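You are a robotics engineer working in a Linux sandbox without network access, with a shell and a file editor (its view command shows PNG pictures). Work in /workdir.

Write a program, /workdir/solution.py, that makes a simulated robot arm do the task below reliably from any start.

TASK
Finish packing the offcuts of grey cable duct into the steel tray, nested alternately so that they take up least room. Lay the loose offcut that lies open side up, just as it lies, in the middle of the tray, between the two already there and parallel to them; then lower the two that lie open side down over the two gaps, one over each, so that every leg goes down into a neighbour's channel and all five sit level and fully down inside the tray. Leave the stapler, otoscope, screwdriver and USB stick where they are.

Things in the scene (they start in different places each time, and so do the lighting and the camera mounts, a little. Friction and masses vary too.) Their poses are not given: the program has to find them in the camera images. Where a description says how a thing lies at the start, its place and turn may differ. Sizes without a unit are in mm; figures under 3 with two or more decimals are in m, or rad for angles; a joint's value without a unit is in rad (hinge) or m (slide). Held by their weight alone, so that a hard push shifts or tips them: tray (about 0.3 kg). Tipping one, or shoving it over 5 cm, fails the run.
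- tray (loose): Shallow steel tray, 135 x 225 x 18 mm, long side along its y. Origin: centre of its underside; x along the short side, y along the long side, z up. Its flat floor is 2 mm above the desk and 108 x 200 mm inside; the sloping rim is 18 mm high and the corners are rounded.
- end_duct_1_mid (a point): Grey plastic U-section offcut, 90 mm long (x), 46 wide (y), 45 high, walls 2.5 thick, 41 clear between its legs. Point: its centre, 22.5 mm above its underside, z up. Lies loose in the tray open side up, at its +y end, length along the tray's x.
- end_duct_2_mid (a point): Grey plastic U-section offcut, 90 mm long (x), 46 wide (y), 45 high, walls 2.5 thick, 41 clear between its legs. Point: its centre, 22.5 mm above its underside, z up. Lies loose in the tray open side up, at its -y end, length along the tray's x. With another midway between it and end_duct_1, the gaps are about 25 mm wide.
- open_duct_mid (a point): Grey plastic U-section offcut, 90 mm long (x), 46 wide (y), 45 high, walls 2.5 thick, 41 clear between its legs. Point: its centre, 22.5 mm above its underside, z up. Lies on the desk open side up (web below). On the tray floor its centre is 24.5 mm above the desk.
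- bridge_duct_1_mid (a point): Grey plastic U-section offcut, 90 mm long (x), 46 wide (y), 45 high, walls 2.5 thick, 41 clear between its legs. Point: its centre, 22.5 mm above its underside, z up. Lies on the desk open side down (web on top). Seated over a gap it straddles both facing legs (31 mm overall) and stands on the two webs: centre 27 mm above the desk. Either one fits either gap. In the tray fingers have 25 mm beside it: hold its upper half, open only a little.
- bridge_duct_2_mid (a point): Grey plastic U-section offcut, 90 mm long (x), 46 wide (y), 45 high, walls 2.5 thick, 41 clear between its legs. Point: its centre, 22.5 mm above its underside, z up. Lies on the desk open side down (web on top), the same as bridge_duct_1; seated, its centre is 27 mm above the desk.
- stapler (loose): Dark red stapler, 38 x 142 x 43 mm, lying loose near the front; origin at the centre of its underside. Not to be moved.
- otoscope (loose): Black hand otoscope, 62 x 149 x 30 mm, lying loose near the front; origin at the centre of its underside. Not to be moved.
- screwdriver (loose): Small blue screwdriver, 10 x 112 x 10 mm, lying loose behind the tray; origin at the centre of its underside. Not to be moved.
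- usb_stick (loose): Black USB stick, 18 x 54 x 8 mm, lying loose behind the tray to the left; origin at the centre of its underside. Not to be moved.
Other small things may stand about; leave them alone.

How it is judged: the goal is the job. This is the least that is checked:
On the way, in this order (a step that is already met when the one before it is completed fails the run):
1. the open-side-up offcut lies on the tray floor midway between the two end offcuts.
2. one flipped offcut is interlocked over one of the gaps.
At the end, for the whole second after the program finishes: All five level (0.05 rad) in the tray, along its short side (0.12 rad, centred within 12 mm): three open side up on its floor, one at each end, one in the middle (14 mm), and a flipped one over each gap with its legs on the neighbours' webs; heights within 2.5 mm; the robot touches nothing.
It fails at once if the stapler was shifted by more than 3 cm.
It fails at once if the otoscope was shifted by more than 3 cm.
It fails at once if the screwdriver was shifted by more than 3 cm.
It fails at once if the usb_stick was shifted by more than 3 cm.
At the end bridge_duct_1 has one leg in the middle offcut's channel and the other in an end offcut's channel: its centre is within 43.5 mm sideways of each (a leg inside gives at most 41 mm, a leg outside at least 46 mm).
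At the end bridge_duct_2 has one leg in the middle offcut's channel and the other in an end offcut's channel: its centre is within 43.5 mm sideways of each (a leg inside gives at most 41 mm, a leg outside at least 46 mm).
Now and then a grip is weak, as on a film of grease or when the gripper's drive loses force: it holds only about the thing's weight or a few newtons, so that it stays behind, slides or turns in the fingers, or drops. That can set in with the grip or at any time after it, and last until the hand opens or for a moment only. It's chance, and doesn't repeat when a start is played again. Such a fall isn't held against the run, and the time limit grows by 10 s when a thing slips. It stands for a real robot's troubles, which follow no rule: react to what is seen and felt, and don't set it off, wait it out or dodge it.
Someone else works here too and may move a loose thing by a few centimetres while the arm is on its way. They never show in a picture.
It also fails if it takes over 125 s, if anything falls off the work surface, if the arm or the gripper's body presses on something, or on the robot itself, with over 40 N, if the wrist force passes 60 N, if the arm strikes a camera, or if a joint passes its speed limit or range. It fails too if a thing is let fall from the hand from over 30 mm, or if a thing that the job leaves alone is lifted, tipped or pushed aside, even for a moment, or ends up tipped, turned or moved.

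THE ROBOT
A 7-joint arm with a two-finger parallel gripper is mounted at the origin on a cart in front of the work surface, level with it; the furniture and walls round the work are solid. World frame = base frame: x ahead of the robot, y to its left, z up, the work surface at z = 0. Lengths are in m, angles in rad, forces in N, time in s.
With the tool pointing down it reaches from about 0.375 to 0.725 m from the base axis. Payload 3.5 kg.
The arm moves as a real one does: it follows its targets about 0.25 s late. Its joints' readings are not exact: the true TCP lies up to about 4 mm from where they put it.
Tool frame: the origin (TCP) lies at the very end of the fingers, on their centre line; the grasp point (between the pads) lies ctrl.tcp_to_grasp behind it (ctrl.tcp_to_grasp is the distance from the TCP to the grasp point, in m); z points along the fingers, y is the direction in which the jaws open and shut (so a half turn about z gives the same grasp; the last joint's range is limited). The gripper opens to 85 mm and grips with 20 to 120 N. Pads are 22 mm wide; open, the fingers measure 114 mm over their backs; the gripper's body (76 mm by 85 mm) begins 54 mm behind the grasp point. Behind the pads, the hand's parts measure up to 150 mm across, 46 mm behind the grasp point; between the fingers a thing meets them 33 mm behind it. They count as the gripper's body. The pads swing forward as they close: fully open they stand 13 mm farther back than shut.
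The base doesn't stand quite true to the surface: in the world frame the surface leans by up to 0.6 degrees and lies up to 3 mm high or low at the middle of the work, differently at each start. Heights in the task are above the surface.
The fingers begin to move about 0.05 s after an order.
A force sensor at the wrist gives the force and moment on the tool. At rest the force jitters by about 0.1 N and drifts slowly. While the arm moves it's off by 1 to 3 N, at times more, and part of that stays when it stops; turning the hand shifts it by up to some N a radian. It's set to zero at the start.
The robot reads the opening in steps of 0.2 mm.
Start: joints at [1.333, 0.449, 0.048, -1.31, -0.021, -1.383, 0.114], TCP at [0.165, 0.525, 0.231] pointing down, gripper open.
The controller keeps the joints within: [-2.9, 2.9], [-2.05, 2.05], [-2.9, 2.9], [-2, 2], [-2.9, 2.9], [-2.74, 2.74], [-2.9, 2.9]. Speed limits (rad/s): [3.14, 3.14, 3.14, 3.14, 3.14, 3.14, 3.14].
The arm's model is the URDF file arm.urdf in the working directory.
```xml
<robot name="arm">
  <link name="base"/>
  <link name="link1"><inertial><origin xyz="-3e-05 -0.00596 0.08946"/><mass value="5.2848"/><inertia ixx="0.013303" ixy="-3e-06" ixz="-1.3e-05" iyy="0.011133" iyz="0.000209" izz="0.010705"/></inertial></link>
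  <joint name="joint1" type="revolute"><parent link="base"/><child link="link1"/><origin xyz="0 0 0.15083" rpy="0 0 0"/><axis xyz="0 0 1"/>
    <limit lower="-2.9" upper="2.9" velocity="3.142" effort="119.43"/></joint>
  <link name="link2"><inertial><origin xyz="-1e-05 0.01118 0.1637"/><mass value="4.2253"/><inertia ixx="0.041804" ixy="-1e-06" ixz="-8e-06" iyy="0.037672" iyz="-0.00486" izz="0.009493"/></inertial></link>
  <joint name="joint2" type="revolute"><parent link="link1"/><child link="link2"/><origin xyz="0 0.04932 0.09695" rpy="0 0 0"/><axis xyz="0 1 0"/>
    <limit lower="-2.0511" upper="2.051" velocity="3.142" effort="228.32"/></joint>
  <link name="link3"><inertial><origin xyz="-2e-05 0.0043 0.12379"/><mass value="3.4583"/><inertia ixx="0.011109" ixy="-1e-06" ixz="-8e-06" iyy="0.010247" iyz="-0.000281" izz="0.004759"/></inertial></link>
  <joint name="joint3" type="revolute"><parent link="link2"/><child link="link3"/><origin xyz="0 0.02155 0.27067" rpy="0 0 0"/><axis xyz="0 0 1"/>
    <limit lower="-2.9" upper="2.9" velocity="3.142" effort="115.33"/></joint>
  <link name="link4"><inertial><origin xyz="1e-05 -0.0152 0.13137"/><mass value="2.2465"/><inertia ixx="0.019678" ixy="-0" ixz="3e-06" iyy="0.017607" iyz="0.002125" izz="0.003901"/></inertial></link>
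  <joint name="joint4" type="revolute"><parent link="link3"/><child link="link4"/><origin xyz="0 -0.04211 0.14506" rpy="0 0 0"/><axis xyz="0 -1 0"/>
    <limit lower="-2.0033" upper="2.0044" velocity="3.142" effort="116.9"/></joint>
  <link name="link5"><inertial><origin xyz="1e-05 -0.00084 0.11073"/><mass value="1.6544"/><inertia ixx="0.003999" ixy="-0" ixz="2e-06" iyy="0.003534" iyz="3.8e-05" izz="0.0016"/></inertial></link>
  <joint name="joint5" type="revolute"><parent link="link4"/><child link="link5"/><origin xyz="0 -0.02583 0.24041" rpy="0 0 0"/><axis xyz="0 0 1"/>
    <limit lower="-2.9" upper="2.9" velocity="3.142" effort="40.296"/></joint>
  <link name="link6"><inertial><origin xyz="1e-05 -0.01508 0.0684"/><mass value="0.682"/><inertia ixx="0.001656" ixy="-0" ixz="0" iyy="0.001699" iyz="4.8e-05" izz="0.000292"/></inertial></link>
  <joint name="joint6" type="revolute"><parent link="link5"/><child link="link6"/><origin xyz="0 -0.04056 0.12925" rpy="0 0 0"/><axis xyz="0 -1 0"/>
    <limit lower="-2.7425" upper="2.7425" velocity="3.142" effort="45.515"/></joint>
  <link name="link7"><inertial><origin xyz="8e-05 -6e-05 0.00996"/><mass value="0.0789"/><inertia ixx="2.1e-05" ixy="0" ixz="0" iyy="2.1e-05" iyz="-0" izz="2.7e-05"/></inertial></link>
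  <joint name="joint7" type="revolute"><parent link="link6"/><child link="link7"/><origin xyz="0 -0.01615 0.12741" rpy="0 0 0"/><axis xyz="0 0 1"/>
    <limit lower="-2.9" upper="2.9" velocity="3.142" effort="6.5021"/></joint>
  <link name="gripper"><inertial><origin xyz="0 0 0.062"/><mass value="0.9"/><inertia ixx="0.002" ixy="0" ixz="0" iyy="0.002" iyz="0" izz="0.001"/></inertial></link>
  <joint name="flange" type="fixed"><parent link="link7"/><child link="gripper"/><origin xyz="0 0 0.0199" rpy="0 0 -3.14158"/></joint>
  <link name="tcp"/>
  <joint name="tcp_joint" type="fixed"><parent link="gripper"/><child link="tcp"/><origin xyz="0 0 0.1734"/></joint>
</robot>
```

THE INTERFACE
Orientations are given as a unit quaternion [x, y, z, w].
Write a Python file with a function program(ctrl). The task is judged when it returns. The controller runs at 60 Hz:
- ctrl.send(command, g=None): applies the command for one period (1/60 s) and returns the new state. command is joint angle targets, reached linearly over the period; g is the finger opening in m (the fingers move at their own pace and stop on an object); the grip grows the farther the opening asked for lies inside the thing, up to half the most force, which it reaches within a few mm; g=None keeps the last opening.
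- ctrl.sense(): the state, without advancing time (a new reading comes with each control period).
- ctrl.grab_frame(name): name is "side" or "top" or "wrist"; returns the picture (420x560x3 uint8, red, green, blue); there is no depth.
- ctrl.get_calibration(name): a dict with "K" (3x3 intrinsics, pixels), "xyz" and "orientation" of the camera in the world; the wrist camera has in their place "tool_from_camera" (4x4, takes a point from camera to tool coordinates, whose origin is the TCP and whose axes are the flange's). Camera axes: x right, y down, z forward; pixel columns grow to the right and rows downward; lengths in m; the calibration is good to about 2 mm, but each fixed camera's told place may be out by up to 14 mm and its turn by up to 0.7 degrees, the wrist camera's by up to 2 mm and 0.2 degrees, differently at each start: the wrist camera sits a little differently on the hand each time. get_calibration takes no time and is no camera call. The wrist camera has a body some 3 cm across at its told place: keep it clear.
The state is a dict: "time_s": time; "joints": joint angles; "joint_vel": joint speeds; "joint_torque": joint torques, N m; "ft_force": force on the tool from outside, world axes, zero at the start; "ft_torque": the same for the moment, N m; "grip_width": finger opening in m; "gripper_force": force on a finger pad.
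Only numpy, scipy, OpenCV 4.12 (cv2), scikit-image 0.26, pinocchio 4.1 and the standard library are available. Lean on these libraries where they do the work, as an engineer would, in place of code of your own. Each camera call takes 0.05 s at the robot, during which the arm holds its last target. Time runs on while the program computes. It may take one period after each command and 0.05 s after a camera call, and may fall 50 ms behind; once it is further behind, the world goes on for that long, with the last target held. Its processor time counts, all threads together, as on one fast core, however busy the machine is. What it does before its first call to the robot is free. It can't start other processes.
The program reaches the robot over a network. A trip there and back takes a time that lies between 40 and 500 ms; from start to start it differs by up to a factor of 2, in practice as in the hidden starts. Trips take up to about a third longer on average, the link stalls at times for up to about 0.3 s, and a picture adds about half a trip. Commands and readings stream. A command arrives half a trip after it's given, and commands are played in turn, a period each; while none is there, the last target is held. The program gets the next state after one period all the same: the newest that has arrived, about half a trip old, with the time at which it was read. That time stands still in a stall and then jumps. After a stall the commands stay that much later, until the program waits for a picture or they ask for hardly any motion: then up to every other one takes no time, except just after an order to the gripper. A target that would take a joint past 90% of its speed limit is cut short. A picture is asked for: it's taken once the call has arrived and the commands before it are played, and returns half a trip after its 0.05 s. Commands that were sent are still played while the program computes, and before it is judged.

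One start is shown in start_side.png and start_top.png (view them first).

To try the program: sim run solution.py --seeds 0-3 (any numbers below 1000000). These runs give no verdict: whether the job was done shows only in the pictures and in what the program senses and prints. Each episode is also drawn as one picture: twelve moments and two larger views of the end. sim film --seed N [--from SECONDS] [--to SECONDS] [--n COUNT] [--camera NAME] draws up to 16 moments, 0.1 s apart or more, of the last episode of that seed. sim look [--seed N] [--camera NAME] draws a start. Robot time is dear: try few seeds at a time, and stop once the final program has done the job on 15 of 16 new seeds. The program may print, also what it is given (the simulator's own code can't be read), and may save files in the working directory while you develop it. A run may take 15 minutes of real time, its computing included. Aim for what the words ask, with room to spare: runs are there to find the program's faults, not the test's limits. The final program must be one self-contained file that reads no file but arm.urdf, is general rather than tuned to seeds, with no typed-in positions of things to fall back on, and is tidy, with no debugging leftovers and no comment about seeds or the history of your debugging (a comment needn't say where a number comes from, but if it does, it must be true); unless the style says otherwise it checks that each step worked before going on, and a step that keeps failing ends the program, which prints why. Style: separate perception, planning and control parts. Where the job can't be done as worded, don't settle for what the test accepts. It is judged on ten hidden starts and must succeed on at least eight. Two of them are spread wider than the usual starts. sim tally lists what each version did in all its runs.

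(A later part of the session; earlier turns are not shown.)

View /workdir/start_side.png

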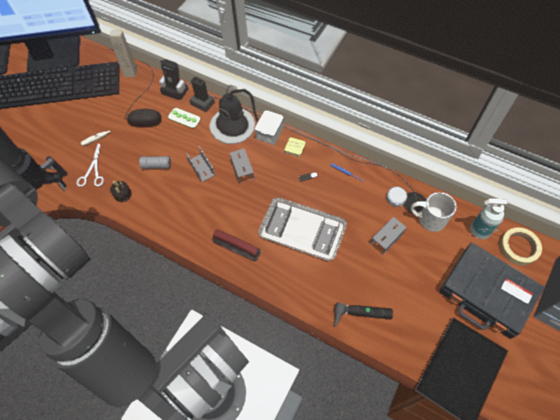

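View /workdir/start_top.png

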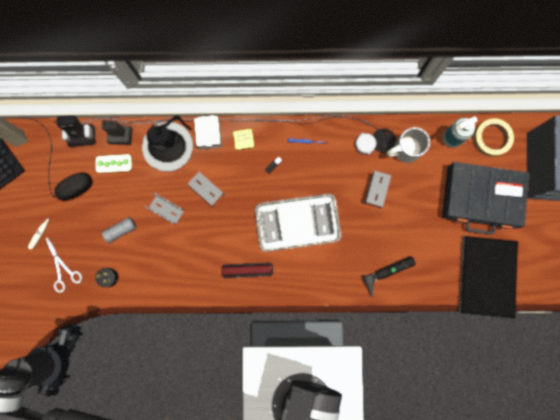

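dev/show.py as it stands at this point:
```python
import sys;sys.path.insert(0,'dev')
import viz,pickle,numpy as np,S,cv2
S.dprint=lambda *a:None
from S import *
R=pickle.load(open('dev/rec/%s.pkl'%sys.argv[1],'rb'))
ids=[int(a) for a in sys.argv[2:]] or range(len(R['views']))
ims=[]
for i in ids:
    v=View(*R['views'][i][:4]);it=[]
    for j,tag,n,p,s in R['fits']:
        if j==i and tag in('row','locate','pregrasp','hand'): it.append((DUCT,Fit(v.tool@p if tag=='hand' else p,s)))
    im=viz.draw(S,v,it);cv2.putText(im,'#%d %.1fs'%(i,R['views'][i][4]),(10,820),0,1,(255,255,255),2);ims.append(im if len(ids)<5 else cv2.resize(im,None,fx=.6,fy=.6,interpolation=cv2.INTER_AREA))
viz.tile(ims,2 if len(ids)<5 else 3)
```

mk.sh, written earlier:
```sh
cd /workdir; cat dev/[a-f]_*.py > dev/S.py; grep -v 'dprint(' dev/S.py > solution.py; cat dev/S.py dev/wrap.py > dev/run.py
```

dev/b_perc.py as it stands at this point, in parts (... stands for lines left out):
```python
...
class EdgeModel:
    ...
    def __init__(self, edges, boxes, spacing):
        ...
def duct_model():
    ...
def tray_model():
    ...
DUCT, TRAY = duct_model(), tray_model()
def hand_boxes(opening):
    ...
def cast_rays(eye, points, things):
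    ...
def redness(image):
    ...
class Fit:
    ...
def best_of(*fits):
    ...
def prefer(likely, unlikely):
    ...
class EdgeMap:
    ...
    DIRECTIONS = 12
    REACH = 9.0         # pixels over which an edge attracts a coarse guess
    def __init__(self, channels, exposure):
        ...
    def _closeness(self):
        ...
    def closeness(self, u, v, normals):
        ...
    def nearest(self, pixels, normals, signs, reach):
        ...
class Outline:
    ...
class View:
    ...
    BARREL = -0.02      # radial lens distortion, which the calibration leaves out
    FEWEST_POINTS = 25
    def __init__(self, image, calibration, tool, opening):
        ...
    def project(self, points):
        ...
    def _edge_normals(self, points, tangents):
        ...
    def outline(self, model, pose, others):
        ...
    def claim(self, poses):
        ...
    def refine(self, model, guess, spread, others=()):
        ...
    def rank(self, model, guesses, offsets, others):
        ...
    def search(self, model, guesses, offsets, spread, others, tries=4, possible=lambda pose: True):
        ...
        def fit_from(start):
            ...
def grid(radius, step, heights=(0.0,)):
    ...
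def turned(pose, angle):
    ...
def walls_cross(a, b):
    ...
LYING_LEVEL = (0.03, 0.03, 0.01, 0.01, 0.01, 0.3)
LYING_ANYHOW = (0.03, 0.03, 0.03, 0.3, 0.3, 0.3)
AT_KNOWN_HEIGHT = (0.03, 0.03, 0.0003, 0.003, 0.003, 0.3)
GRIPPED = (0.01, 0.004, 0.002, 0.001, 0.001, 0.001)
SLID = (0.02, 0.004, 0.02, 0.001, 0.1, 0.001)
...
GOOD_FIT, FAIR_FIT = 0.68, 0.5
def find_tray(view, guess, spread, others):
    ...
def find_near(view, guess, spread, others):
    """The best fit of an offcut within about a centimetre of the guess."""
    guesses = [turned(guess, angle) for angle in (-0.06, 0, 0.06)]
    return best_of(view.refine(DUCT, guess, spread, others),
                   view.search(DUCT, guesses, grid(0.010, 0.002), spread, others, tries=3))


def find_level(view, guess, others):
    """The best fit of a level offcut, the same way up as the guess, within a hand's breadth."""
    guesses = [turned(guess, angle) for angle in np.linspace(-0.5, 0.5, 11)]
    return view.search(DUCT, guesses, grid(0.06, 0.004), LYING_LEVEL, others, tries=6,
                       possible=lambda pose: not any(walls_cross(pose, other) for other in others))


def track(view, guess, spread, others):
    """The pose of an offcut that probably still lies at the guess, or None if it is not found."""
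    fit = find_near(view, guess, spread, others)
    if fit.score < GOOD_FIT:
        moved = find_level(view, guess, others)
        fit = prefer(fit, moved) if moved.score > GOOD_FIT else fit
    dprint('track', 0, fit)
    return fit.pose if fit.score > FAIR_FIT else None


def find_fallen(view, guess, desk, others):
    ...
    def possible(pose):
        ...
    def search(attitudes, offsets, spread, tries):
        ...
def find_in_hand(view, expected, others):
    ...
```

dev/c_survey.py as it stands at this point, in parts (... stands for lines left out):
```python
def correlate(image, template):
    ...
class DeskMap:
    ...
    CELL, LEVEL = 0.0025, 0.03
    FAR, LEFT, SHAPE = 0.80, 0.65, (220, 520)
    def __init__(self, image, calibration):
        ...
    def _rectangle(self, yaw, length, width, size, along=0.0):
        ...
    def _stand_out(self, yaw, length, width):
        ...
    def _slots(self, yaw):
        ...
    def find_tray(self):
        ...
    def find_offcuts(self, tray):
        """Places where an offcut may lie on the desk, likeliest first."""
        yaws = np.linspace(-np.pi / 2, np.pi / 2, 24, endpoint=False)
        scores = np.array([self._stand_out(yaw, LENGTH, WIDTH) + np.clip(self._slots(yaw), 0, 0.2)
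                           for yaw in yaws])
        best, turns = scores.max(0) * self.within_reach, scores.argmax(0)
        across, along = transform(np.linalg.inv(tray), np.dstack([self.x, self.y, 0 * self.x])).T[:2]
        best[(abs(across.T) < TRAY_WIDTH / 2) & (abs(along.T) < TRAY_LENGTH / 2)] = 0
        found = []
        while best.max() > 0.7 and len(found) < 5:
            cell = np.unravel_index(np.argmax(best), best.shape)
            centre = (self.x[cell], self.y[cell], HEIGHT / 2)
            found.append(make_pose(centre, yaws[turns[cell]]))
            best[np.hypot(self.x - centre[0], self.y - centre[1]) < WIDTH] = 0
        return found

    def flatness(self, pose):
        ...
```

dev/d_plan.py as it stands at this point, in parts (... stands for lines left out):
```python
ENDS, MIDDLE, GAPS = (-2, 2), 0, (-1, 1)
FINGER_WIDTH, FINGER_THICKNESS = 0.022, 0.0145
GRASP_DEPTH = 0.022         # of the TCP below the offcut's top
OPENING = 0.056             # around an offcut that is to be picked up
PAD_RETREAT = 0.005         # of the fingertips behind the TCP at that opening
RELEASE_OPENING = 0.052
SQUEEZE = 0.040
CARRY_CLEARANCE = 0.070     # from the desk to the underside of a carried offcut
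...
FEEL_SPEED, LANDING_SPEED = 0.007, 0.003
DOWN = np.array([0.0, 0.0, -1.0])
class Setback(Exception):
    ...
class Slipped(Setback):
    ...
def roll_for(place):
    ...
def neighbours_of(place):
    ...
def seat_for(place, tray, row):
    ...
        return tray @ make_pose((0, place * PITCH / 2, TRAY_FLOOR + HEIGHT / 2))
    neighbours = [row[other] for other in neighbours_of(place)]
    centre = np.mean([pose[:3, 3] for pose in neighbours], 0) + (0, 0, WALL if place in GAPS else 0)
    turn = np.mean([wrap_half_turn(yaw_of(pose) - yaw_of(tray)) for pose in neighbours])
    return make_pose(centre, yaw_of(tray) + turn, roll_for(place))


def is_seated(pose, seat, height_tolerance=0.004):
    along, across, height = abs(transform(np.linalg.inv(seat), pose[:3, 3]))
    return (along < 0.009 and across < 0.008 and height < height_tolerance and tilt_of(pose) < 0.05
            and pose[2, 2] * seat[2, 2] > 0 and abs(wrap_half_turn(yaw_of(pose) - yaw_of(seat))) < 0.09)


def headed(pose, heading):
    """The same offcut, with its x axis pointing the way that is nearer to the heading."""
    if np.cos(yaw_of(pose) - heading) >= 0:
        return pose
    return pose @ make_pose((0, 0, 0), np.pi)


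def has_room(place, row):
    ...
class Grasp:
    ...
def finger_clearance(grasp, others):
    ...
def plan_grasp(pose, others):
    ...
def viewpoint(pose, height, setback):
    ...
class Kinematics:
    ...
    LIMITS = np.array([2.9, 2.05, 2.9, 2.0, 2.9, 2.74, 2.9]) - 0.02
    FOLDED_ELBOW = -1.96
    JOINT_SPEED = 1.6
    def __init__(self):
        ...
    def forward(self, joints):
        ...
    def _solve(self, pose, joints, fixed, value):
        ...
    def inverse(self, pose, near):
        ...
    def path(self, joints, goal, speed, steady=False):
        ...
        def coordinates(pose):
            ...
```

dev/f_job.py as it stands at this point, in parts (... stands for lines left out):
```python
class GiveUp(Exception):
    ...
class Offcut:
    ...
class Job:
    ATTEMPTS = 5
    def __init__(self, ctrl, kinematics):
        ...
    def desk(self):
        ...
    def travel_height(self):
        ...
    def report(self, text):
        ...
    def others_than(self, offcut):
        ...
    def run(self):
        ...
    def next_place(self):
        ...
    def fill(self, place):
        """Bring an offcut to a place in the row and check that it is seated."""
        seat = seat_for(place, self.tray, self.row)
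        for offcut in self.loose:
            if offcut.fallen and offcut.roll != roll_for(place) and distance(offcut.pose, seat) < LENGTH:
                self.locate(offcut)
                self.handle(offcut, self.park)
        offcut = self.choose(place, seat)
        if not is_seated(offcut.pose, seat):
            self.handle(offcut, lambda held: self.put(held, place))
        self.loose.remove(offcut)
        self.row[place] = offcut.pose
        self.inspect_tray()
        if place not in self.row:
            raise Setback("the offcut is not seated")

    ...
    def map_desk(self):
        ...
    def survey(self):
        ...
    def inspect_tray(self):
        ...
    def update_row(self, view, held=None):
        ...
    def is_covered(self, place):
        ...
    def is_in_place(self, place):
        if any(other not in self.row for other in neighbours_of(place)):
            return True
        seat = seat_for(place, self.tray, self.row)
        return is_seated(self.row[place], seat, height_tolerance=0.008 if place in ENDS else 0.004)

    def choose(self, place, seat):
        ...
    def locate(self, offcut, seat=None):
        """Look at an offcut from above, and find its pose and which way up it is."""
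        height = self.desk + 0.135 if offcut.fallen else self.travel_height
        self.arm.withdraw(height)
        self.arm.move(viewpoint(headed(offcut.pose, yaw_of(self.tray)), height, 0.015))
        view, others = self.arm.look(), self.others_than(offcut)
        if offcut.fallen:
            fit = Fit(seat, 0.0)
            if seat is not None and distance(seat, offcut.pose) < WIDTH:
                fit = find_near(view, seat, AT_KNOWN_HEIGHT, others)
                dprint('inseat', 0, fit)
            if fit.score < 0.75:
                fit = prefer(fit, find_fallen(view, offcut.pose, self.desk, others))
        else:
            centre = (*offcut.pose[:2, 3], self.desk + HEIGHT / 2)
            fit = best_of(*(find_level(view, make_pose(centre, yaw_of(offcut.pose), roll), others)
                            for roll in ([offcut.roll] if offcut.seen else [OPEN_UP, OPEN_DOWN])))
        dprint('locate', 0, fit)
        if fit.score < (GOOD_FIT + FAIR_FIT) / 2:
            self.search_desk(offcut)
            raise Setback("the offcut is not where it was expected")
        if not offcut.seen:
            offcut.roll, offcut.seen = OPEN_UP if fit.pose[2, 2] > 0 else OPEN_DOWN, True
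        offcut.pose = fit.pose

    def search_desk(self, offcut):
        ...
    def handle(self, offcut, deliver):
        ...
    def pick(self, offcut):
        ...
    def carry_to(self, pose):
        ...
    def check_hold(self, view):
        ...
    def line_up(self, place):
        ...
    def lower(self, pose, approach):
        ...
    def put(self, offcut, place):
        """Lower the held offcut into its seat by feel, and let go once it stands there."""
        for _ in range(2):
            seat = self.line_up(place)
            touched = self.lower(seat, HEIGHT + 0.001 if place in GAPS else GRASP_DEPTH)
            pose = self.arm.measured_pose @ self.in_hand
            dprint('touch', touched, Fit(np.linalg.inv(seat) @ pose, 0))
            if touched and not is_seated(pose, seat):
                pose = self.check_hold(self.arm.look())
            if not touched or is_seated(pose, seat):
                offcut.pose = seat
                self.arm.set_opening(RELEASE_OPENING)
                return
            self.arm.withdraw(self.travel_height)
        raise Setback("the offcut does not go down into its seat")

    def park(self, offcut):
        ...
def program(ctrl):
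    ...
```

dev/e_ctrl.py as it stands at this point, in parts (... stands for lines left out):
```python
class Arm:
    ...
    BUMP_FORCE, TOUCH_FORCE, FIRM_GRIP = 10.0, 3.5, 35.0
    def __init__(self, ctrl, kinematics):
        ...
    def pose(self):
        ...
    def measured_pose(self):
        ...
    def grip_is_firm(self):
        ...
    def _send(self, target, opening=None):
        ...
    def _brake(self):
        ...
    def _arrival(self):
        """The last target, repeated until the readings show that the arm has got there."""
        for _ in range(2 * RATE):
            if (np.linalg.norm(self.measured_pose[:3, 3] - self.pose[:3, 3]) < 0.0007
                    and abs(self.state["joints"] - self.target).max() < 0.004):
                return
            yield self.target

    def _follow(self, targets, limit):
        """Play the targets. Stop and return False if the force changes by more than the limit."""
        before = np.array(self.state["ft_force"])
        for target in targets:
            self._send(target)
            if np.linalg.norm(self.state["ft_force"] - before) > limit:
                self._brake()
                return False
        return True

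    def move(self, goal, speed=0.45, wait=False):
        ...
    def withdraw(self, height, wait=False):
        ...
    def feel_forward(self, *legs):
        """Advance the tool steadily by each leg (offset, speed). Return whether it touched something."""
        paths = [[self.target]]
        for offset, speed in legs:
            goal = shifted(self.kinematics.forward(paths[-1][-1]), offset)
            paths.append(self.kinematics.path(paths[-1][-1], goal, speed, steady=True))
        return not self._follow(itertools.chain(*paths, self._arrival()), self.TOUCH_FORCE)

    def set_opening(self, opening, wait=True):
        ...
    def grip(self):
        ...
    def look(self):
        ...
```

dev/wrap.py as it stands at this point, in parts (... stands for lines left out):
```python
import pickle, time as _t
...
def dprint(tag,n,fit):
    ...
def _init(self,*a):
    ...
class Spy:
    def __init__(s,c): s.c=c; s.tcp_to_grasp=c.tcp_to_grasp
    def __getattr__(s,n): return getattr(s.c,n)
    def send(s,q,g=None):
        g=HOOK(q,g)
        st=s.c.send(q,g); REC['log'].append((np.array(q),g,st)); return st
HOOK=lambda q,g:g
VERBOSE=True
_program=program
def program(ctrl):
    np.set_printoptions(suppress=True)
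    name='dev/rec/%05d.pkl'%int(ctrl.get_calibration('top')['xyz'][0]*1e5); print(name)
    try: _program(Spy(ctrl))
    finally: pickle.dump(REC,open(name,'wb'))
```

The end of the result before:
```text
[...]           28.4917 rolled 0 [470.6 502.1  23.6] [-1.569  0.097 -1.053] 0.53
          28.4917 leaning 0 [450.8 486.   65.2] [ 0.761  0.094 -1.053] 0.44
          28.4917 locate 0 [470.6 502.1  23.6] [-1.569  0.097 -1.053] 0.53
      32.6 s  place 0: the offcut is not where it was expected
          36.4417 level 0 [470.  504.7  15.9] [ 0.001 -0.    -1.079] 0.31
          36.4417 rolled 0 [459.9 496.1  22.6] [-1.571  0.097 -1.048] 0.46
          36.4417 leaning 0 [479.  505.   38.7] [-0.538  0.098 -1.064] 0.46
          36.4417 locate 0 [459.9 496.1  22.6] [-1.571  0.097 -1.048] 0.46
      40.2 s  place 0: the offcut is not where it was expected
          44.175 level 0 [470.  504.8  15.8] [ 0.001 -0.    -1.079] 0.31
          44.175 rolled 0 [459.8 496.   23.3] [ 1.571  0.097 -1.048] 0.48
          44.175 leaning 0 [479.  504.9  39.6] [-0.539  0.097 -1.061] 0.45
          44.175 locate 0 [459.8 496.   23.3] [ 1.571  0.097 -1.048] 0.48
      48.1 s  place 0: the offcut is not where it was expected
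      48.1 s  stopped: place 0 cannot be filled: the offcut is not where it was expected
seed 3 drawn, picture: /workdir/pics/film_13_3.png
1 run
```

```bash
cd /workdir; python dev/show.py 32387 3 4; sim film --seed 3 --from 16 --to 18 --n 12 --camera wrist
```

View /workdir/m.png

```text
picture: /workdir/pics/part_0_3.png
```

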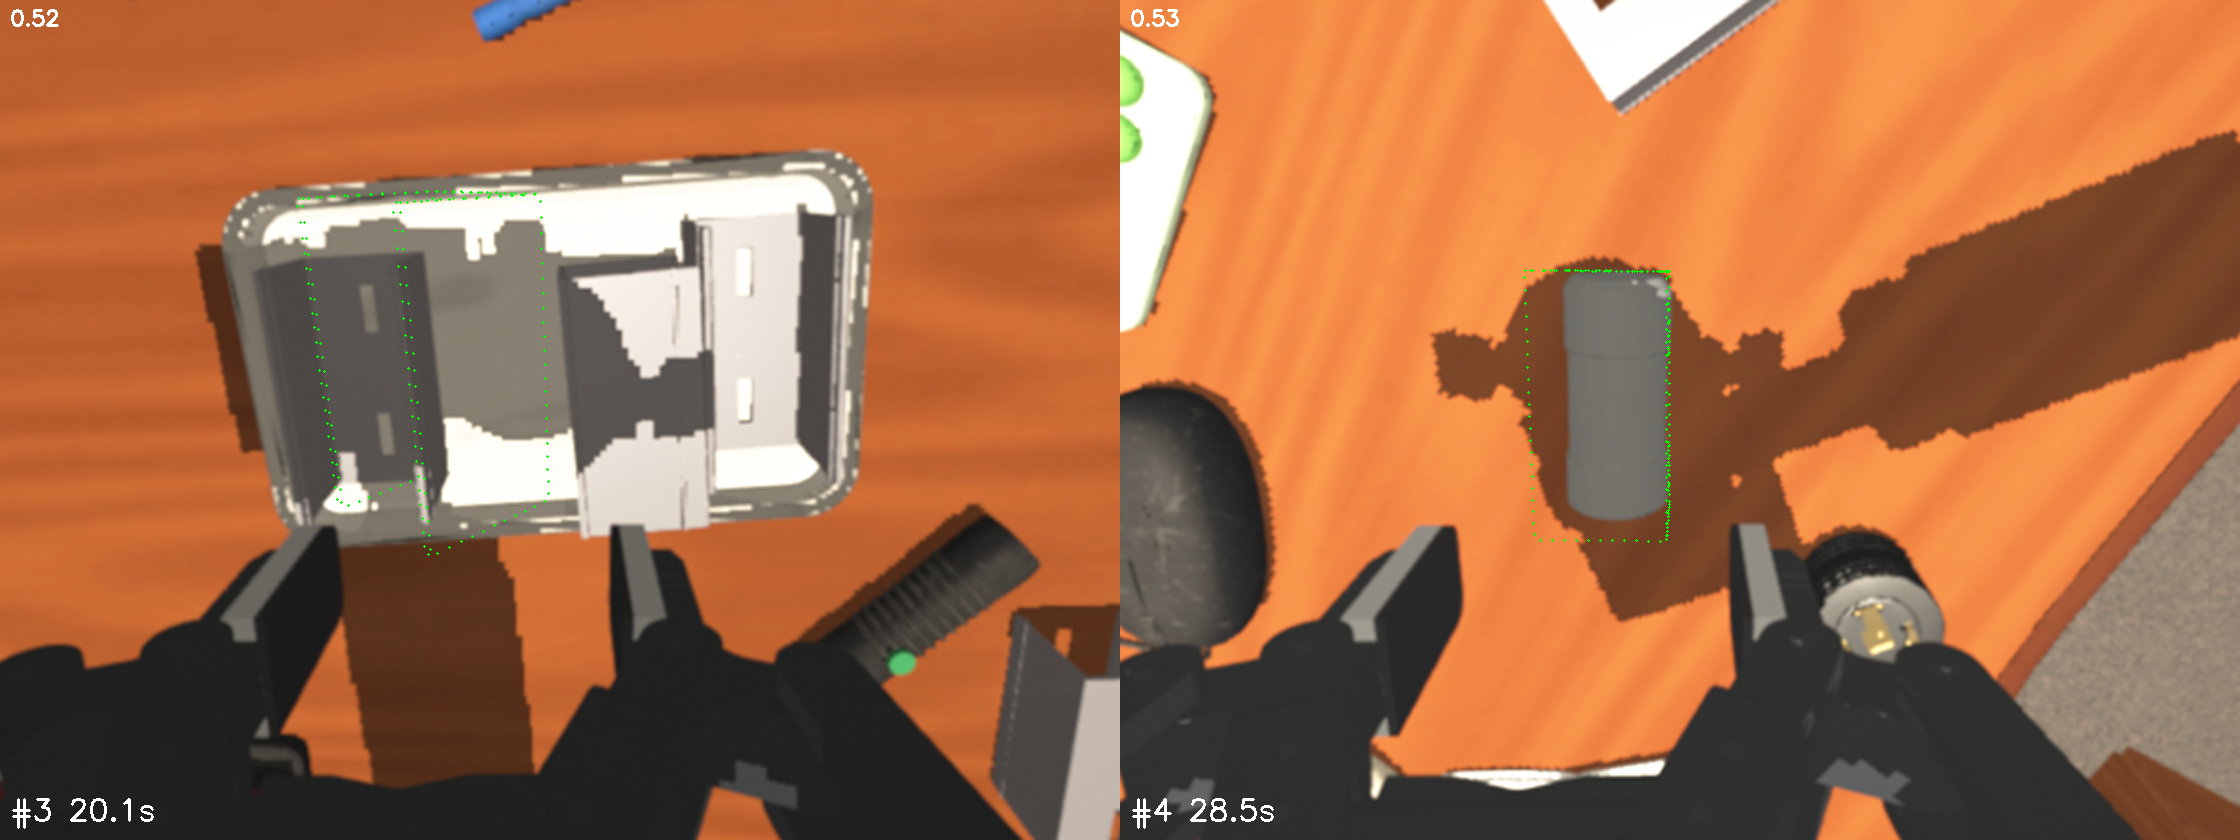

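```bash
cd /workdir; cat > dev/grip.py <<'E'
import pickle,sys,glob,numpy as np
for name in sys.argv[1:] or sorted(glob.glob('dev/rec/*.pkl')):
  R=pickle.load(open(name,'rb'));t0=None;out=[]
  for q,g,s in R['log']:
    t,f,w=s['time_s'],s['gripper_force'],s['grip_width']
    if g==.04: t0=t;ev=[];st='open'
    if t0 is None: continue
    n='firm' if f>45 else 'gone' if w<.043 else 'weak' if f>0.5 and w<.0465 else st
    if n!=st: ev.append('%s@%.1f(%.0f)'%(n,t-t0,f));st=n
    if g and g>.05 or n=='gone':
        ev=[e for e in ev if not e.startswith('firm@0') and not (e.startswith('weak@0.') and float(e[5:8])<.45 and ev[-1].startswith('firm'))]
        out.append(' '.join(ev)+' end@%.1f'%(t-t0));t0=None
  print(name[8:13],out)
E
python dev/grip.py
for s in $(seq 24 99); do p=$(sim look --seed $s --camera top | awk '{print $2}'); mv $p dev/looks/top_$s.png; done
cat > dev/t8.py <<'E'
import sys;sys.path.insert(0,'dev')
import pickle,numpy as np,S,cv2,viz
from S import *
c=pickle.load(open('dev/d_277952.pkl','rb'))[0];bad=[];A=[]
for s in range(100):
    M=DeskMap(cv2.imread(f'dev/looks/top_{s}.png')[...,::-1].copy(),c['top']);tr=M.find_tray();D=M.find_offcuts(tr.pose)
    sc=[]
    for p in D:
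        cell=int(round((.8-p[0,3])/.0025)),int(round((.65-p[1,3])/.0025));y=yaw_of(p)
        sc.append(float((M._stand_out(y,LENGTH,WIDTH)+np.clip(M._slots(y),0,.2))[cell]))
    fl=sorted(float(M.flatness(p)) for p in D[:3]);r=[np.hypot(*p[:2,3]) for p in D[:3]]
    A.append([tr.score,sc[2],sc[3] if len(sc)>3 else .7,fl[0],fl[1],min(r),max(r),tr.pose[0,3],yaw_of(tr.pose),min(distance(a,b) for a,b in itertools.combinations(D[:3],2))])
    if sc[2]<1.0 or fl[1]<1.7*fl[0]: print(s,np.round(sc,2),np.round(fl,1));bad.append(cv2.imread(f'dev/looks/top_{s}.png')[80:330])
np.set_printoptions(precision=3,suppress=True);print(np.min(A,0),np.max(A,0),np.argmin(A,0),np.argmax(A,0),sep='\n');viz.tile(bad[:12],3)
E
OMP_NUM_THREADS=1 python dev/t8.py
```

View /workdir/m.png

```text
30283 [' end@10.2', ' end@14.0', ' end@13.7']
31728 [' end@10.2', ' end@13.1', ' end@14.4']
32189 [' end@9.7', 'weak@0.6(30) gone@1.5(0) end@1.5', 'weak@0.4(2) weak@0.8(22) end@12.8', ' end@12.4']
32364 [' end@11.8', 'weak@0.5(2) end@13.4', 'weak@0.7(29) end@8.5', ' end@14.6']
32387 ['weak@0.2(4) gone@0.5(0) end@0.5']
33327 ['weak@0.4(2) weak@0.7(7) gone@1.5(0) end@1.5', ' end@10.4', ' end@13.5', ' end@14.6']
34380 [' end@8.8', ' end@9.0']
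9 [1.2  1.2  0.95 0.79 0.78] [ 2.7 20.9 28.5]
19 [1.18 1.18 0.97 0.8  0.77] [ 3.  22.5 25.6]
90 [1.19 1.17 1.09 0.74 0.71] [ 6.1  7.  30.3]
[ 0.927  0.945  0.736  2.722  6.956  0.408  0.527  0.423 -0.262  0.09 ]
[ 0.992  1.193  0.855 10.148 42.213  0.596  0.717  0.625  0.175  0.343]
[99  9 90  9 90 23 63 68  0 10]
[60 80 76 95 95 13  7 76  1 51]
```

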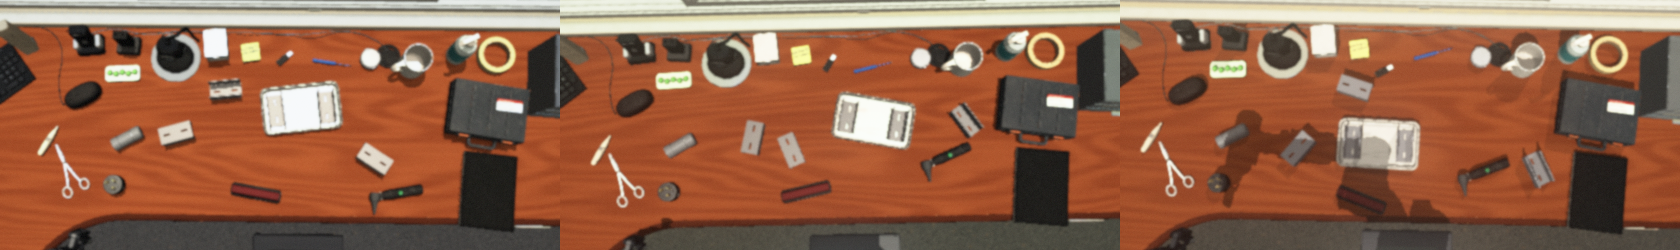

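```bash
cd /workdir; python - <<'E'
def sub(f,*pairs):
    s=open(f).read()
    for a,b in pairs:
        assert a in s,(f,a); s=s.replace(a,b)
    open(f,'w').write(s)
sub('dev/b_perc.py',("def find_level(view, guess, others)","def find_level(view, guess, spread, others)"),("grid(0.06, 0.004), LYING_LEVEL, others, tries=6","grid(0.06, 0.004), spread, others, tries=6"),("find_level(view, guess, others)","find_level(view, guess, spread, others)"))
sub('dev/c_survey.py',("best.max() > 0.7 and","best.max() > 0.88 and"))
s=open('dev/d_plan.py').read();a=s.index("def is_seated");b=s.index("def headed")
open('dev/d_plan.py','w').write(s[:a]+'''def is_seated(pose, seat, place):
    """Whether an offcut is level, the right way up and close enough along, across and in height."""
    tolerance = (0.009, 0.008, 0.008) if place in ENDS else (0.008, 0.007 if place in GAPS else 0.004, 0.004)
    return ((abs(transform(np.linalg.inv(seat), pose[:3, 3])) < tolerance).all()
            and tilt_of(pose) < 0.05 and pose[2, 2] * seat[2, 2] > 0
            and abs(wrap_half_turn(yaw_of(pose) - yaw_of(seat))) < 0.09)


'''+s[b:])
sub('dev/f_job.py',("is_seated(offcut.pose, seat)","is_seated(offcut.pose, seat, place)"),("is_seated(pose, seat)","is_seated(pose, seat, place)"),
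('''        seat = seat_for(place, self.tray, self.row)
        return is_seated(self.row[place], seat, height_tolerance=0.008 if place in ENDS else 0.004)''','''        return is_seated(self.row[place], seat_for(place, self.tray, self.row), place)'''),
("yaw_of(offcut.pose), roll), others)","yaw_of(offcut.pose), roll), LYING_LEVEL, others)"),
("        for offcut in self.loose:\n            if offcut.fallen","        for offcut in list(self.loose):\n            if offcut.fallen"),
("self.desk + 0.135 if offcut.fallen","self.desk + 0.125 if offcut.fallen"))
sub('dev/e_ctrl.py',('''    def _follow(self, targets, limit):
        """Play the targets. Stop and return False if the force changes by more than the limit."""''','''    def _follow(self, targets, limit, upward_limit=np.inf):
        """Play the targets. Stop and return False if the force changes by more than a limit."""'''),
('''            if np.linalg.norm(self.state["ft_force"] - before) > limit:''','''            change = self.state["ft_force"] - before
            if np.linalg.norm(change) > limit or change[2] > upward_limit:'''),
("self._arrival()), self.TOUCH_FORCE)","self._arrival()), self.BUMP_FORCE, self.TOUCH_FORCE)"))
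E
sh dev/mk.sh; (cat dev/run.py dev/drop.py; echo "DISTS=[.16,.003,.12]") > dev/run_drop.py; sim run dev/run_drop.py --seeds 3,5
```

```text
seed 3: ran (92.75 s, 9.37 s of it while the program computed)
  peaks (forces smoothed over 0.04 s; joint_speed as a share of its limit): {'wrist_N': 15.59, 'joint_speed': 0.48}; upsets: ['open_duct was moved 25 mm at 2.5 s']
  printed:
    dev/rec/32387.pkl
          8.1833 locate 0 [419.9 237.2  20.2] [ 0.005  0.001 -1.179] 0.77
          10.3 pregrasp 0 [419.  238.2  19.6] [ 0.009  0.    -1.178] 0.0
    DROP
      18.2 s  place 0: the offcut slipped from the fingers
          20.4 level 0 [503.8 103.   19.3] [ 0.001 -0.    -0.2  ] 0.84
          20.4 rolled 0 [505.9 101.3  22.9] [ 1.571  0.089 -0.213] 0.59
          20.4 leaning 0 [503.7 102.8  19.9] [ 0.004 -0.008 -0.203] 0.84
          20.4 locate 0 [503.8 103.   19.3] [ 0.001 -0.    -0.2  ] 0.84
          23.9083 pregrasp 0 [503.5 102.8  19.6] [ 0.005 -0.001 -0.202] 0.0
          32.3167 hand 0 [-0.1  0.1  0.6] [3.142 0.    0.   ] 0.68
          32.3167 seat 0 [ 0.1  2.5 70.5] [-0.    -0.     0.026] 0.0
          37.3167 touch True [-0. -0.  1.] [-0.  0.  0.] 0.0
      40.4 s  place 0 of the row is filled
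          43.375 locate 0 [ 358.2 -260.8   18.1] [-3.137 -0.     0.016] 0.88
          45.4667 pregrasp 0 [ 357.7 -261.    17.5] [-3.137  0.002  0.014] 0.0
      57.2 s  place -1: the grip is weak
          58.7167 locate 0 [ 357.8 -261.4   18.1] [-3.141  0.     0.016] 0.88
          60.725 pregrasp 0 [ 357.8 -261.3   17.6] [-3.141  0.001  0.015] 0.0
    DROP
      68.8 s  place -1: the offcut slipped from the fingers
          71.0333 inseat 0 [531.5 -72.   23.2] [-3.142  0.    -0.057] 0.36
          71.0333 level 0 [568.3 -76.6  19.5] [-3.142 -0.    -1.542] 0.53
          71.0333 rolled 0 [568.4 -72.9  30.6] [ 1.57  -0.11  -1.554] 0.59
          71.0333 leaning 0 [ 539.9 -124.6   47. ] [2.932 0.043 0.023] 0.69
          71.0333 locate 0 [ 539.9 -124.6   47. ] [2.932 0.043 0.023] 0.69
      75.2 s  place -1: the offcut is no longer under the hand
          77.4667 level 0 [ 541.  -129.4   36.7] [3.142 0.    0.031] 0.57
          77.4667 rolled 0 [576.2 -80.1  27.6] [-1.57  -0.047  1.46 ] 0.44
          77.4667 leaning 0 [ 530.8 -123.4   30.5] [3.132 0.159 0.035] 0.61
          77.4667 locate 0 [ 541.  -129.4   36.7] [3.142 0.    0.031] 0.57
      82.5 s  place -1: the offcut is not where it was expected
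          87.2083 level 0 [ 539.3 -130.    34.1] [-3.142 -0.001  0.031] 0.51
          87.2083 rolled 0 [576.2 -80.2  26.2] [-1.57  -0.059  1.459] 0.43
          87.2083 leaning 0 [ 542.4 -129.8   40.5] [-3.139  0.101  0.025] 0.67
          87.2083 locate 0 [ 542.4 -129.8   40.5] [-3.139  0.101  0.025] 0.67
      91.2 s  place -1: the offcut is no longer under the hand
      91.2 s  stopped: place -1 cannot be filled: the offcut is no longer under the hand
seed 5: ran (29.39 s, 3.12 s of it while the program computed)
  peaks (forces smoothed over 0.04 s; joint_speed as a share of its limit): {'wrist_N': 13.2, 'joint_speed': 0.39}
  printed:
    dev/rec/31233.pkl
          6.7167 locate 0 [ 475.5 -171.7   18.4] [0.009 0.    0.277] 0.86
          8.75 pregrasp 0 [ 476.  -170.7   18.2] [ 0.012 -0.001  0.277] 0.0
    DROP
      15.9 s  place 0: the offcut slipped from the fingers
          17.9333 level 0 [453.  -62.4  18. ] [-0.    -0.    -0.274] 0.26
          17.9333 rolled 0 [496.2  39.1  28.3] [1.569 0.033 1.455] 0.44
          17.9333 leaning 0 [469.5  -7.7  36.3] [ 0.612  0.006 -0.097] 0.29
          17.9333 locate 0 [496.2  39.1  28.3] [1.569 0.033 1.455] 0.44
      22.0 s  place 0: the offcut is not where it was expected
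          26.7583 level 0 [485.8 -85.7  29.4] [-0.007  0.    -0.335] 0.5
          26.7583 rolled 0 [485.8 -83.1  17.5] [ 3.141  0.001 -0.337] 0.68
          26.7583 leaning 0 [491.5 -75.1  49.5] [-0.882  0.044 -0.333] 0.59
          26.7583 locate 0 [485.8 -83.1  17.5] [ 3.141  0.001 -0.337] 0.68
      27.8 s  stopped: an offcut has rolled over
seed 3 drawn, picture: /workdir/pics/film_15_3.png
seed 5 drawn, picture: /workdir/pics/film_15_5.png
2 run
```

```bash
cd /workdir; python dev/show.py 32387 3 11 12 13; cp m.png m2.png; python dev/show.py 31233 3 4
```

View /workdir/m2.png

View /workdir/m.png

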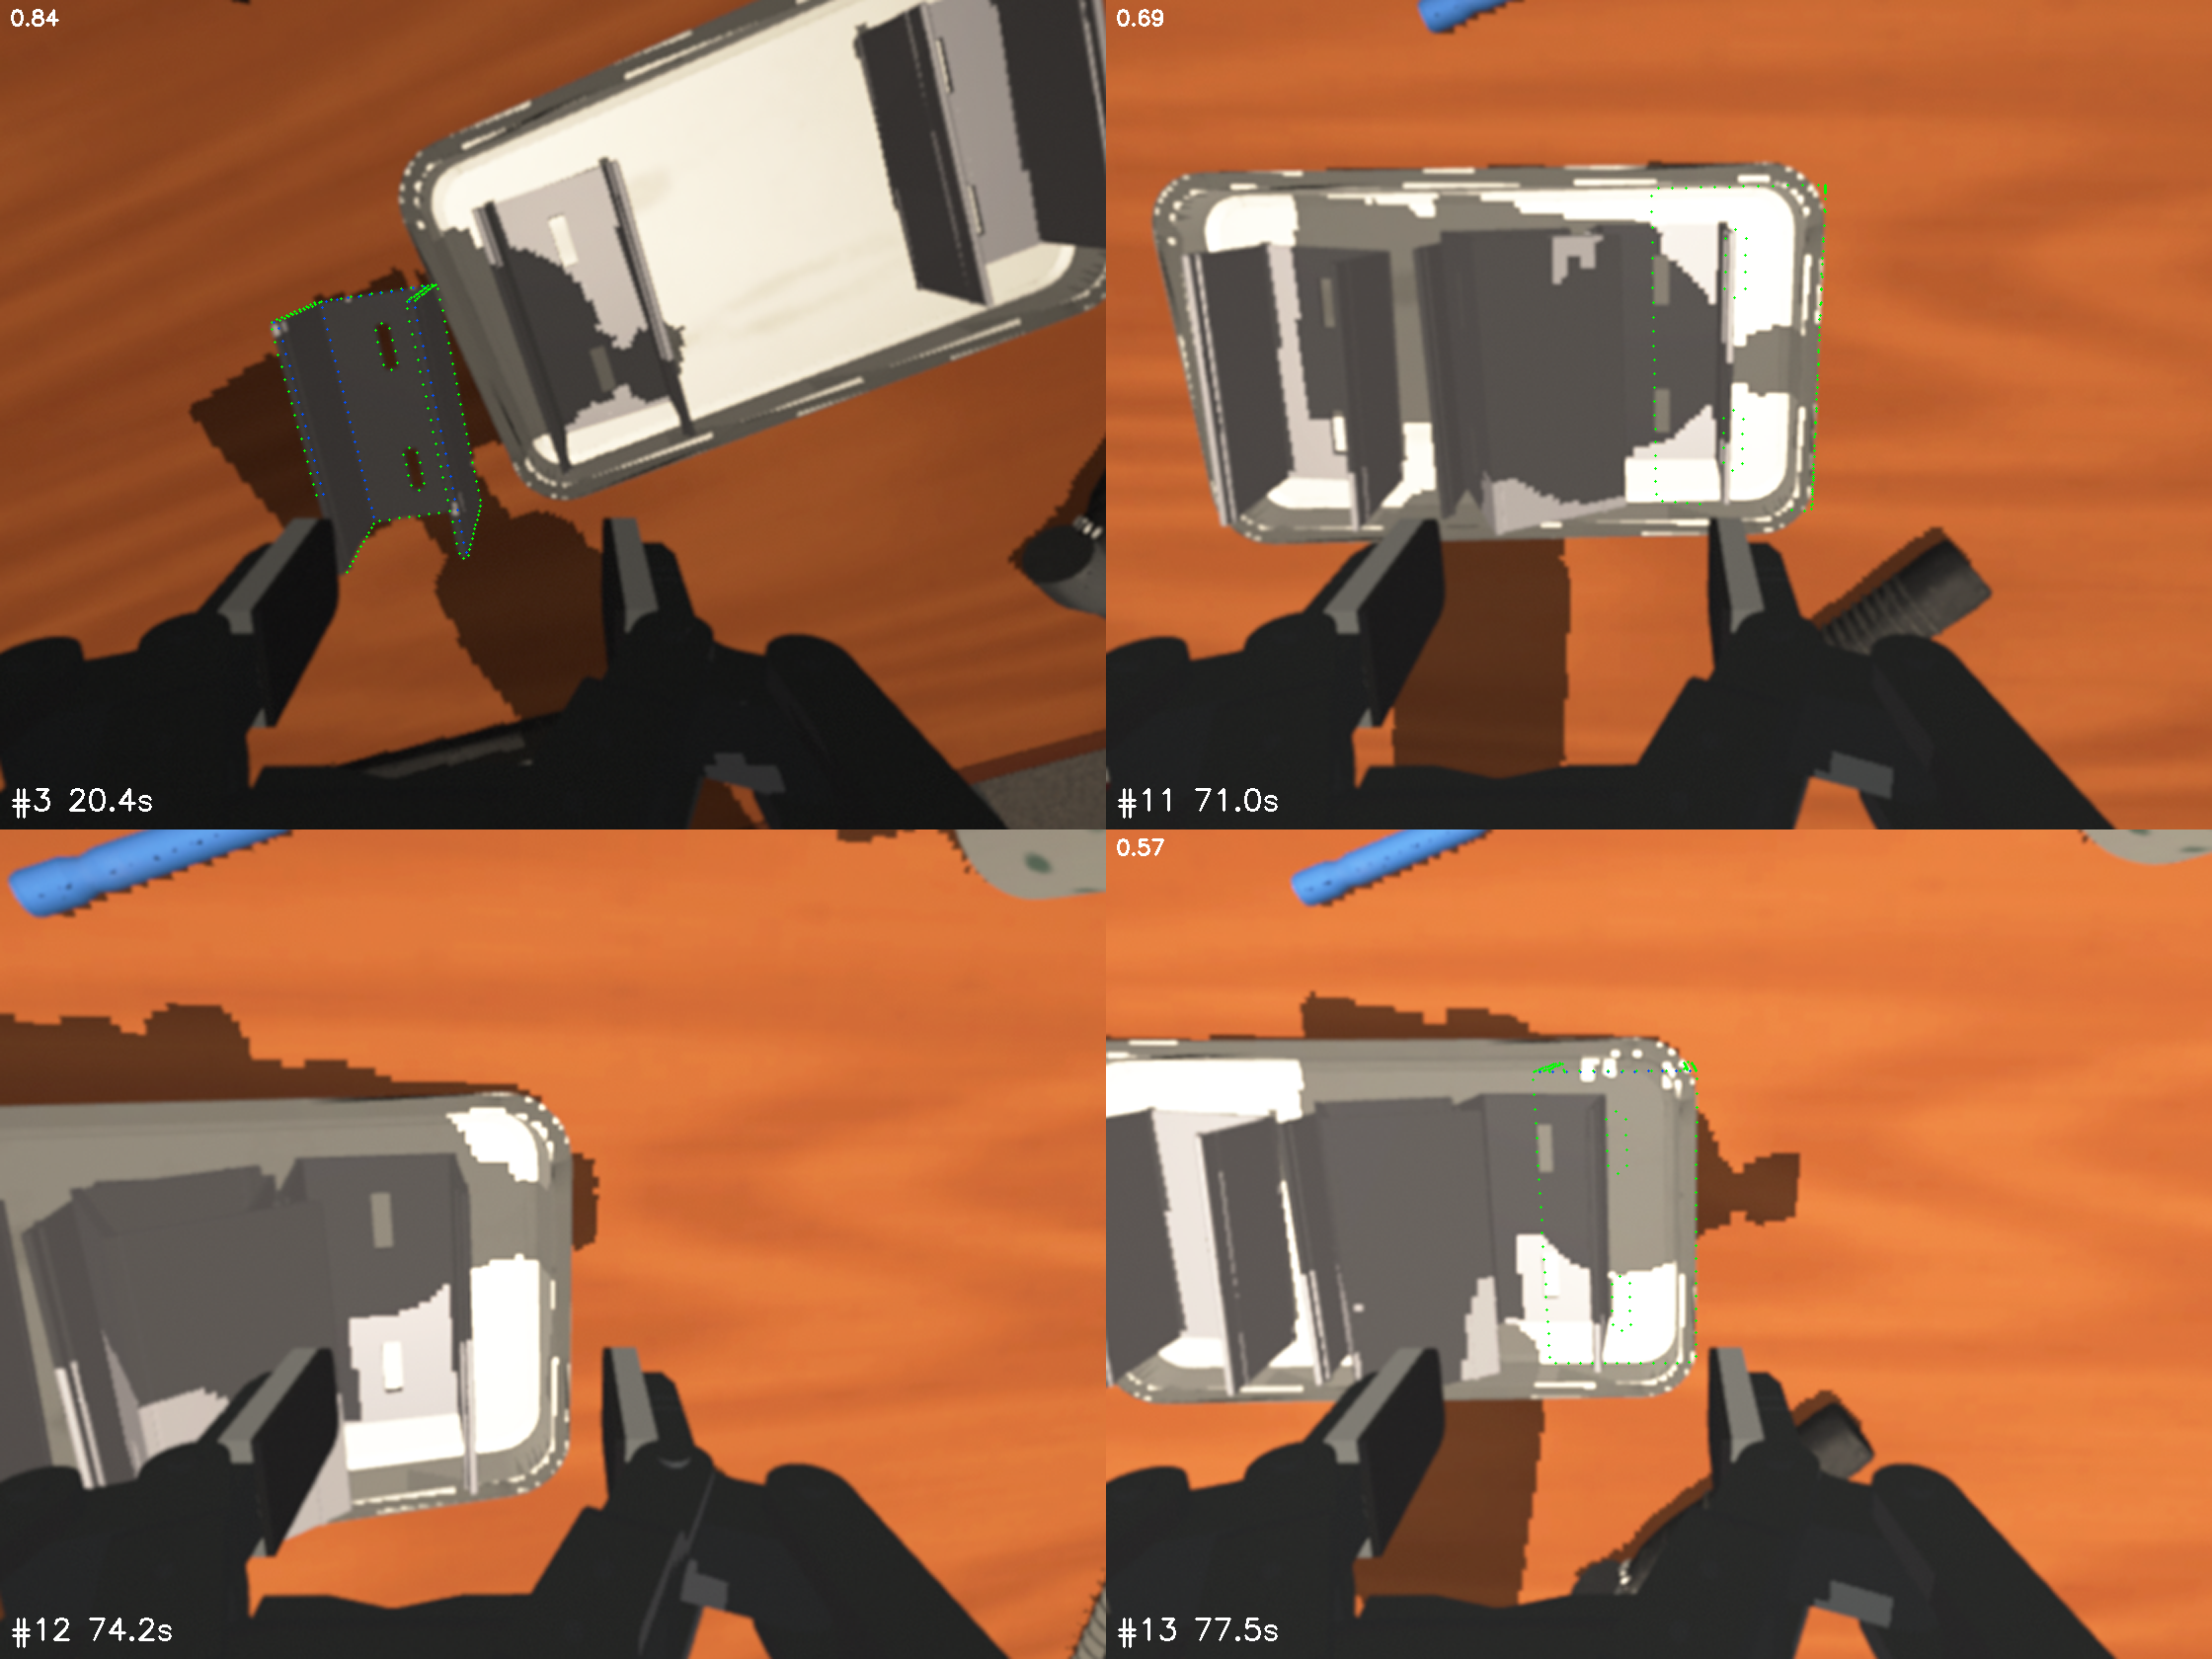

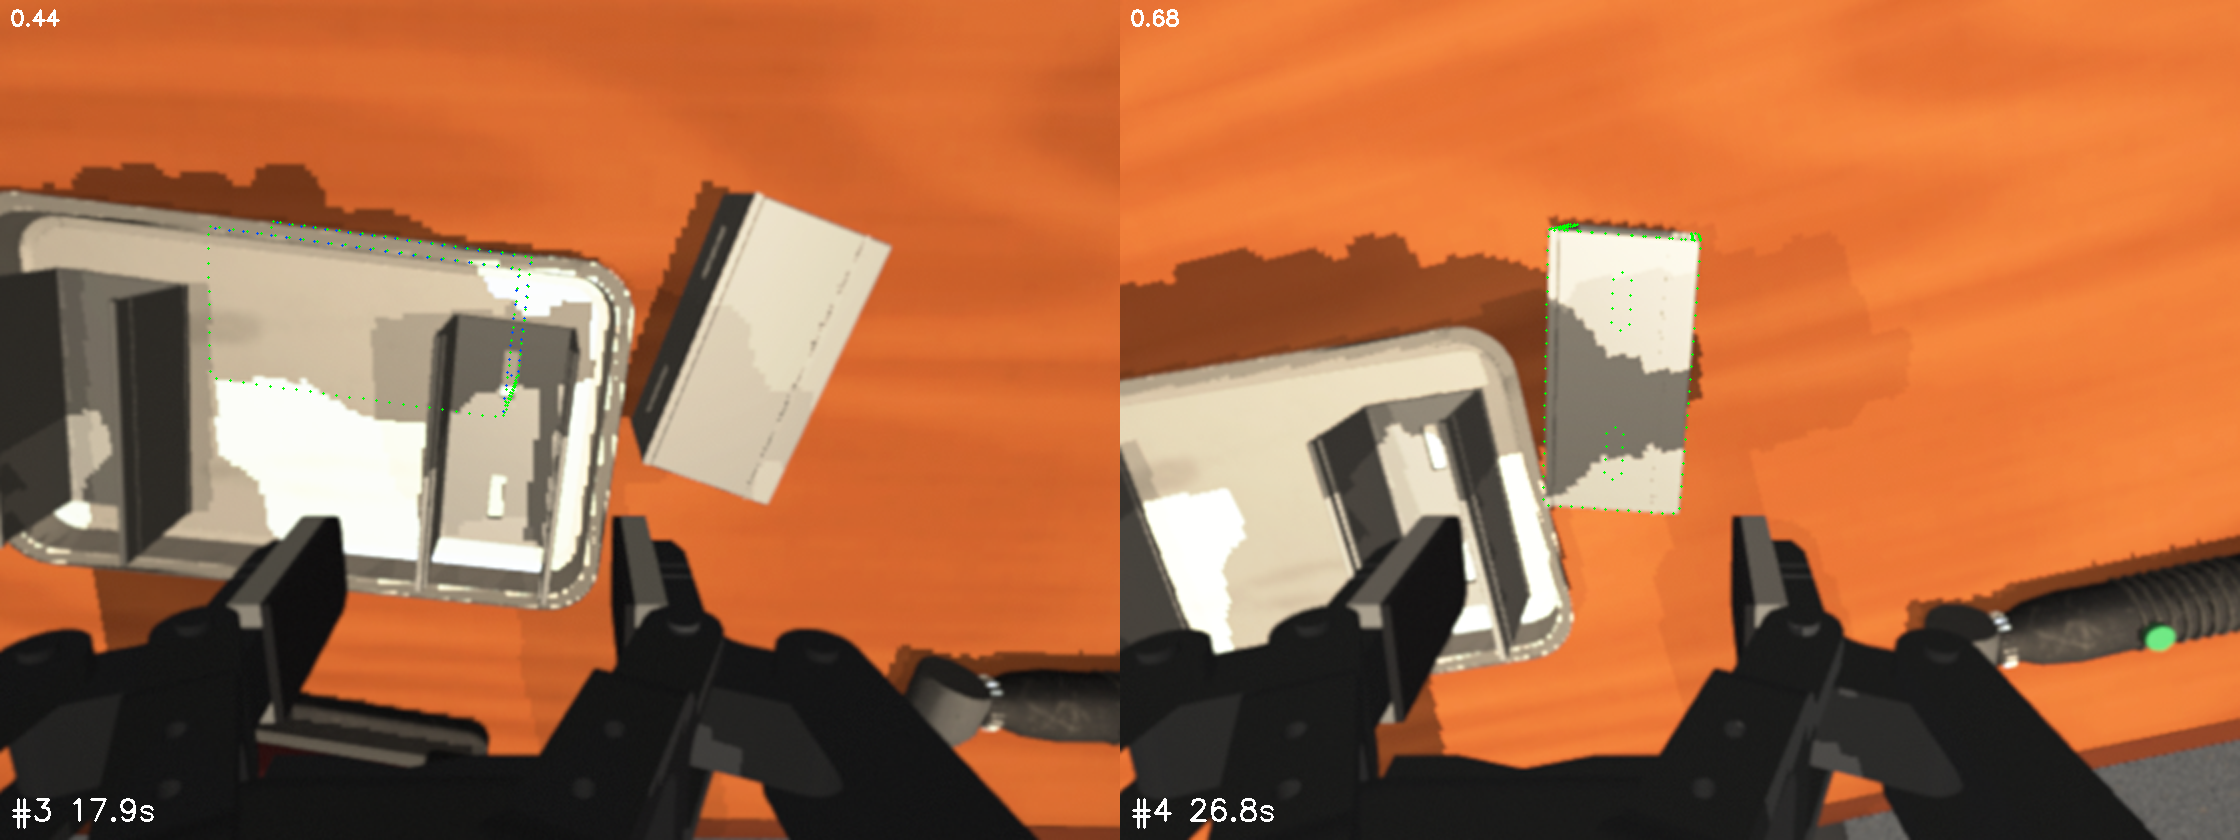

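```bash
cd /workdir; mkdir -p dev/drops; mv dev/rec/32387.pkl dev/rec/31233.pkl dev/drops/; mkdir -p dev/old; mv dev/rec/* dev/old/; sed -i 's/^VERBOSE=True/VERBOSE=False/' dev/wrap.py; sh dev/mk.sh; sim run dev/run.py --seeds 90,63,68,23,10,76,13,9 | grep -v "is filled\|drawn"; python dev/grip.py
```

```text
seed 90: ran (86.96 s, 5.01 s of it while the program computed)
  peaks (forces smoothed over 0.04 s; joint_speed as a share of its limit): {'wrist_N': 21.11, 'joint_speed': 0.49}; upsets: ['open_duct was moved 30 mm at 12.6 s']
  printed:
    dev/rec/34023.pkl
      85.0 s  all five offcuts are seated
seed 63: ran (100.94 s, 4.76 s of it while the program computed)
  peaks (forces smoothed over 0.04 s; joint_speed as a share of its limit): {'wrist_N': 15.47, 'joint_speed': 0.5}; upsets: ['open_duct was moved 30 mm at 2.8 s']
  printed:
    dev/rec/33088.pkl
      14.0 s  place 0: the offcut slipped from the fingers
      24.8 s  place 0: the offcut slipped from the fingers
      99.1 s  all five offcuts are seated
seed 68: ran (81.28 s, 4.43 s of it while the program computed)
  peaks (forces smoothed over 0.04 s; joint_speed as a share of its limit): {'wrist_N': 23.15, 'joint_speed': 0.5}; upsets: ['open_duct was moved 26 mm at 2.6 s']
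  printed:
    dev/rec/33535.pkl
      79.4 s  all five offcuts are seated
seed 23: ran (117.08 s, 6.07 s of it while the program computed)
  peaks (forces smoothed over 0.04 s; joint_speed as a share of its limit): {'wrist_N': 22.87, 'joint_speed': 0.49}; upsets: ['open_duct was moved 27 mm at 2.3 s']
  printed:
    dev/rec/31247.pkl
      23.1 s  place 0: the grip is weak
      39.7 s  place 0: the grip is weak
     115.0 s  all five offcuts are seated
seed 10: ran (81.85 s, 5.42 s of it while the program computed)
  peaks (forces smoothed over 0.04 s; joint_speed as a share of its limit): {'wrist_N': 17.25, 'joint_speed': 0.49}
  printed:
    dev/rec/33558.pkl
      79.8 s  all five offcuts are seated
seed 76: ran (77.37 s, 5.22 s of it while the program computed)
  peaks (forces smoothed over 0.04 s; joint_speed as a share of its limit): {'wrist_N': 13.75, 'joint_speed': 0.49}; upsets: ['open_duct was moved 20 mm at 2.9 s']
  printed:
    dev/rec/33337.pkl
      75.6 s  all five offcuts are seated
seed 13: ran (91.01 s, 4.56 s of it while the program computed)
  peaks (forces smoothed over 0.04 s; joint_speed as a share of its limit): {'wrist_N': 17.0, 'joint_speed': 0.48}; upsets: ['open_duct was moved 32 mm at 2.4 s']
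  printed:
    dev/rec/34439.pkl
      21.5 s  place 0: the grip is weak
      89.3 s  all five offcuts are seated
seed 9: ran (79.14 s, 4.06 s of it while the program computed)
  peaks (forces smoothed over 0.04 s; joint_speed as a share of its limit): {'wrist_N': 13.7, 'joint_speed': 0.51}; upsets: ['open_duct was moved 22 mm at 2.8 s']
  printed:
    dev/rec/32488.pkl
      77.4 s  all five offcuts are seated
8 run
31247 ['weak@0.4(1) weak@0.7(29) end@8.7', 'weak@0.4(23) weak@1.1(29) end@8.7', ' end@10.8', ' end@13.6', ' end@14.6']
32488 [' end@9.7', ' end@12.6', ' end@13.9']
33088 ['weak@0.9(29) gone@1.3(0) end@1.3', 'weak@1.9(30) gone@2.3(0) end@2.3', ' end@9.7', ' end@13.4', ' end@13.6']
33337 [' end@11.1', 'weak@3.5(25) firm@3.6(67) end@13.1', ' end@12.8']
33535 [' end@10.8', ' end@13.2', ' end@13.8']
33558 [' end@10.1', ' end@15.2', ' end@13.6']
34023 [' end@11.3', ' end@13.8', ' end@13.4']
34439 ['weak@0.3(24) weak@0.6(29) end@8.4', 'weak@0.9(29) firm@1.2(68) end@9.8', ' end@13.1', ' end@13.2']
```

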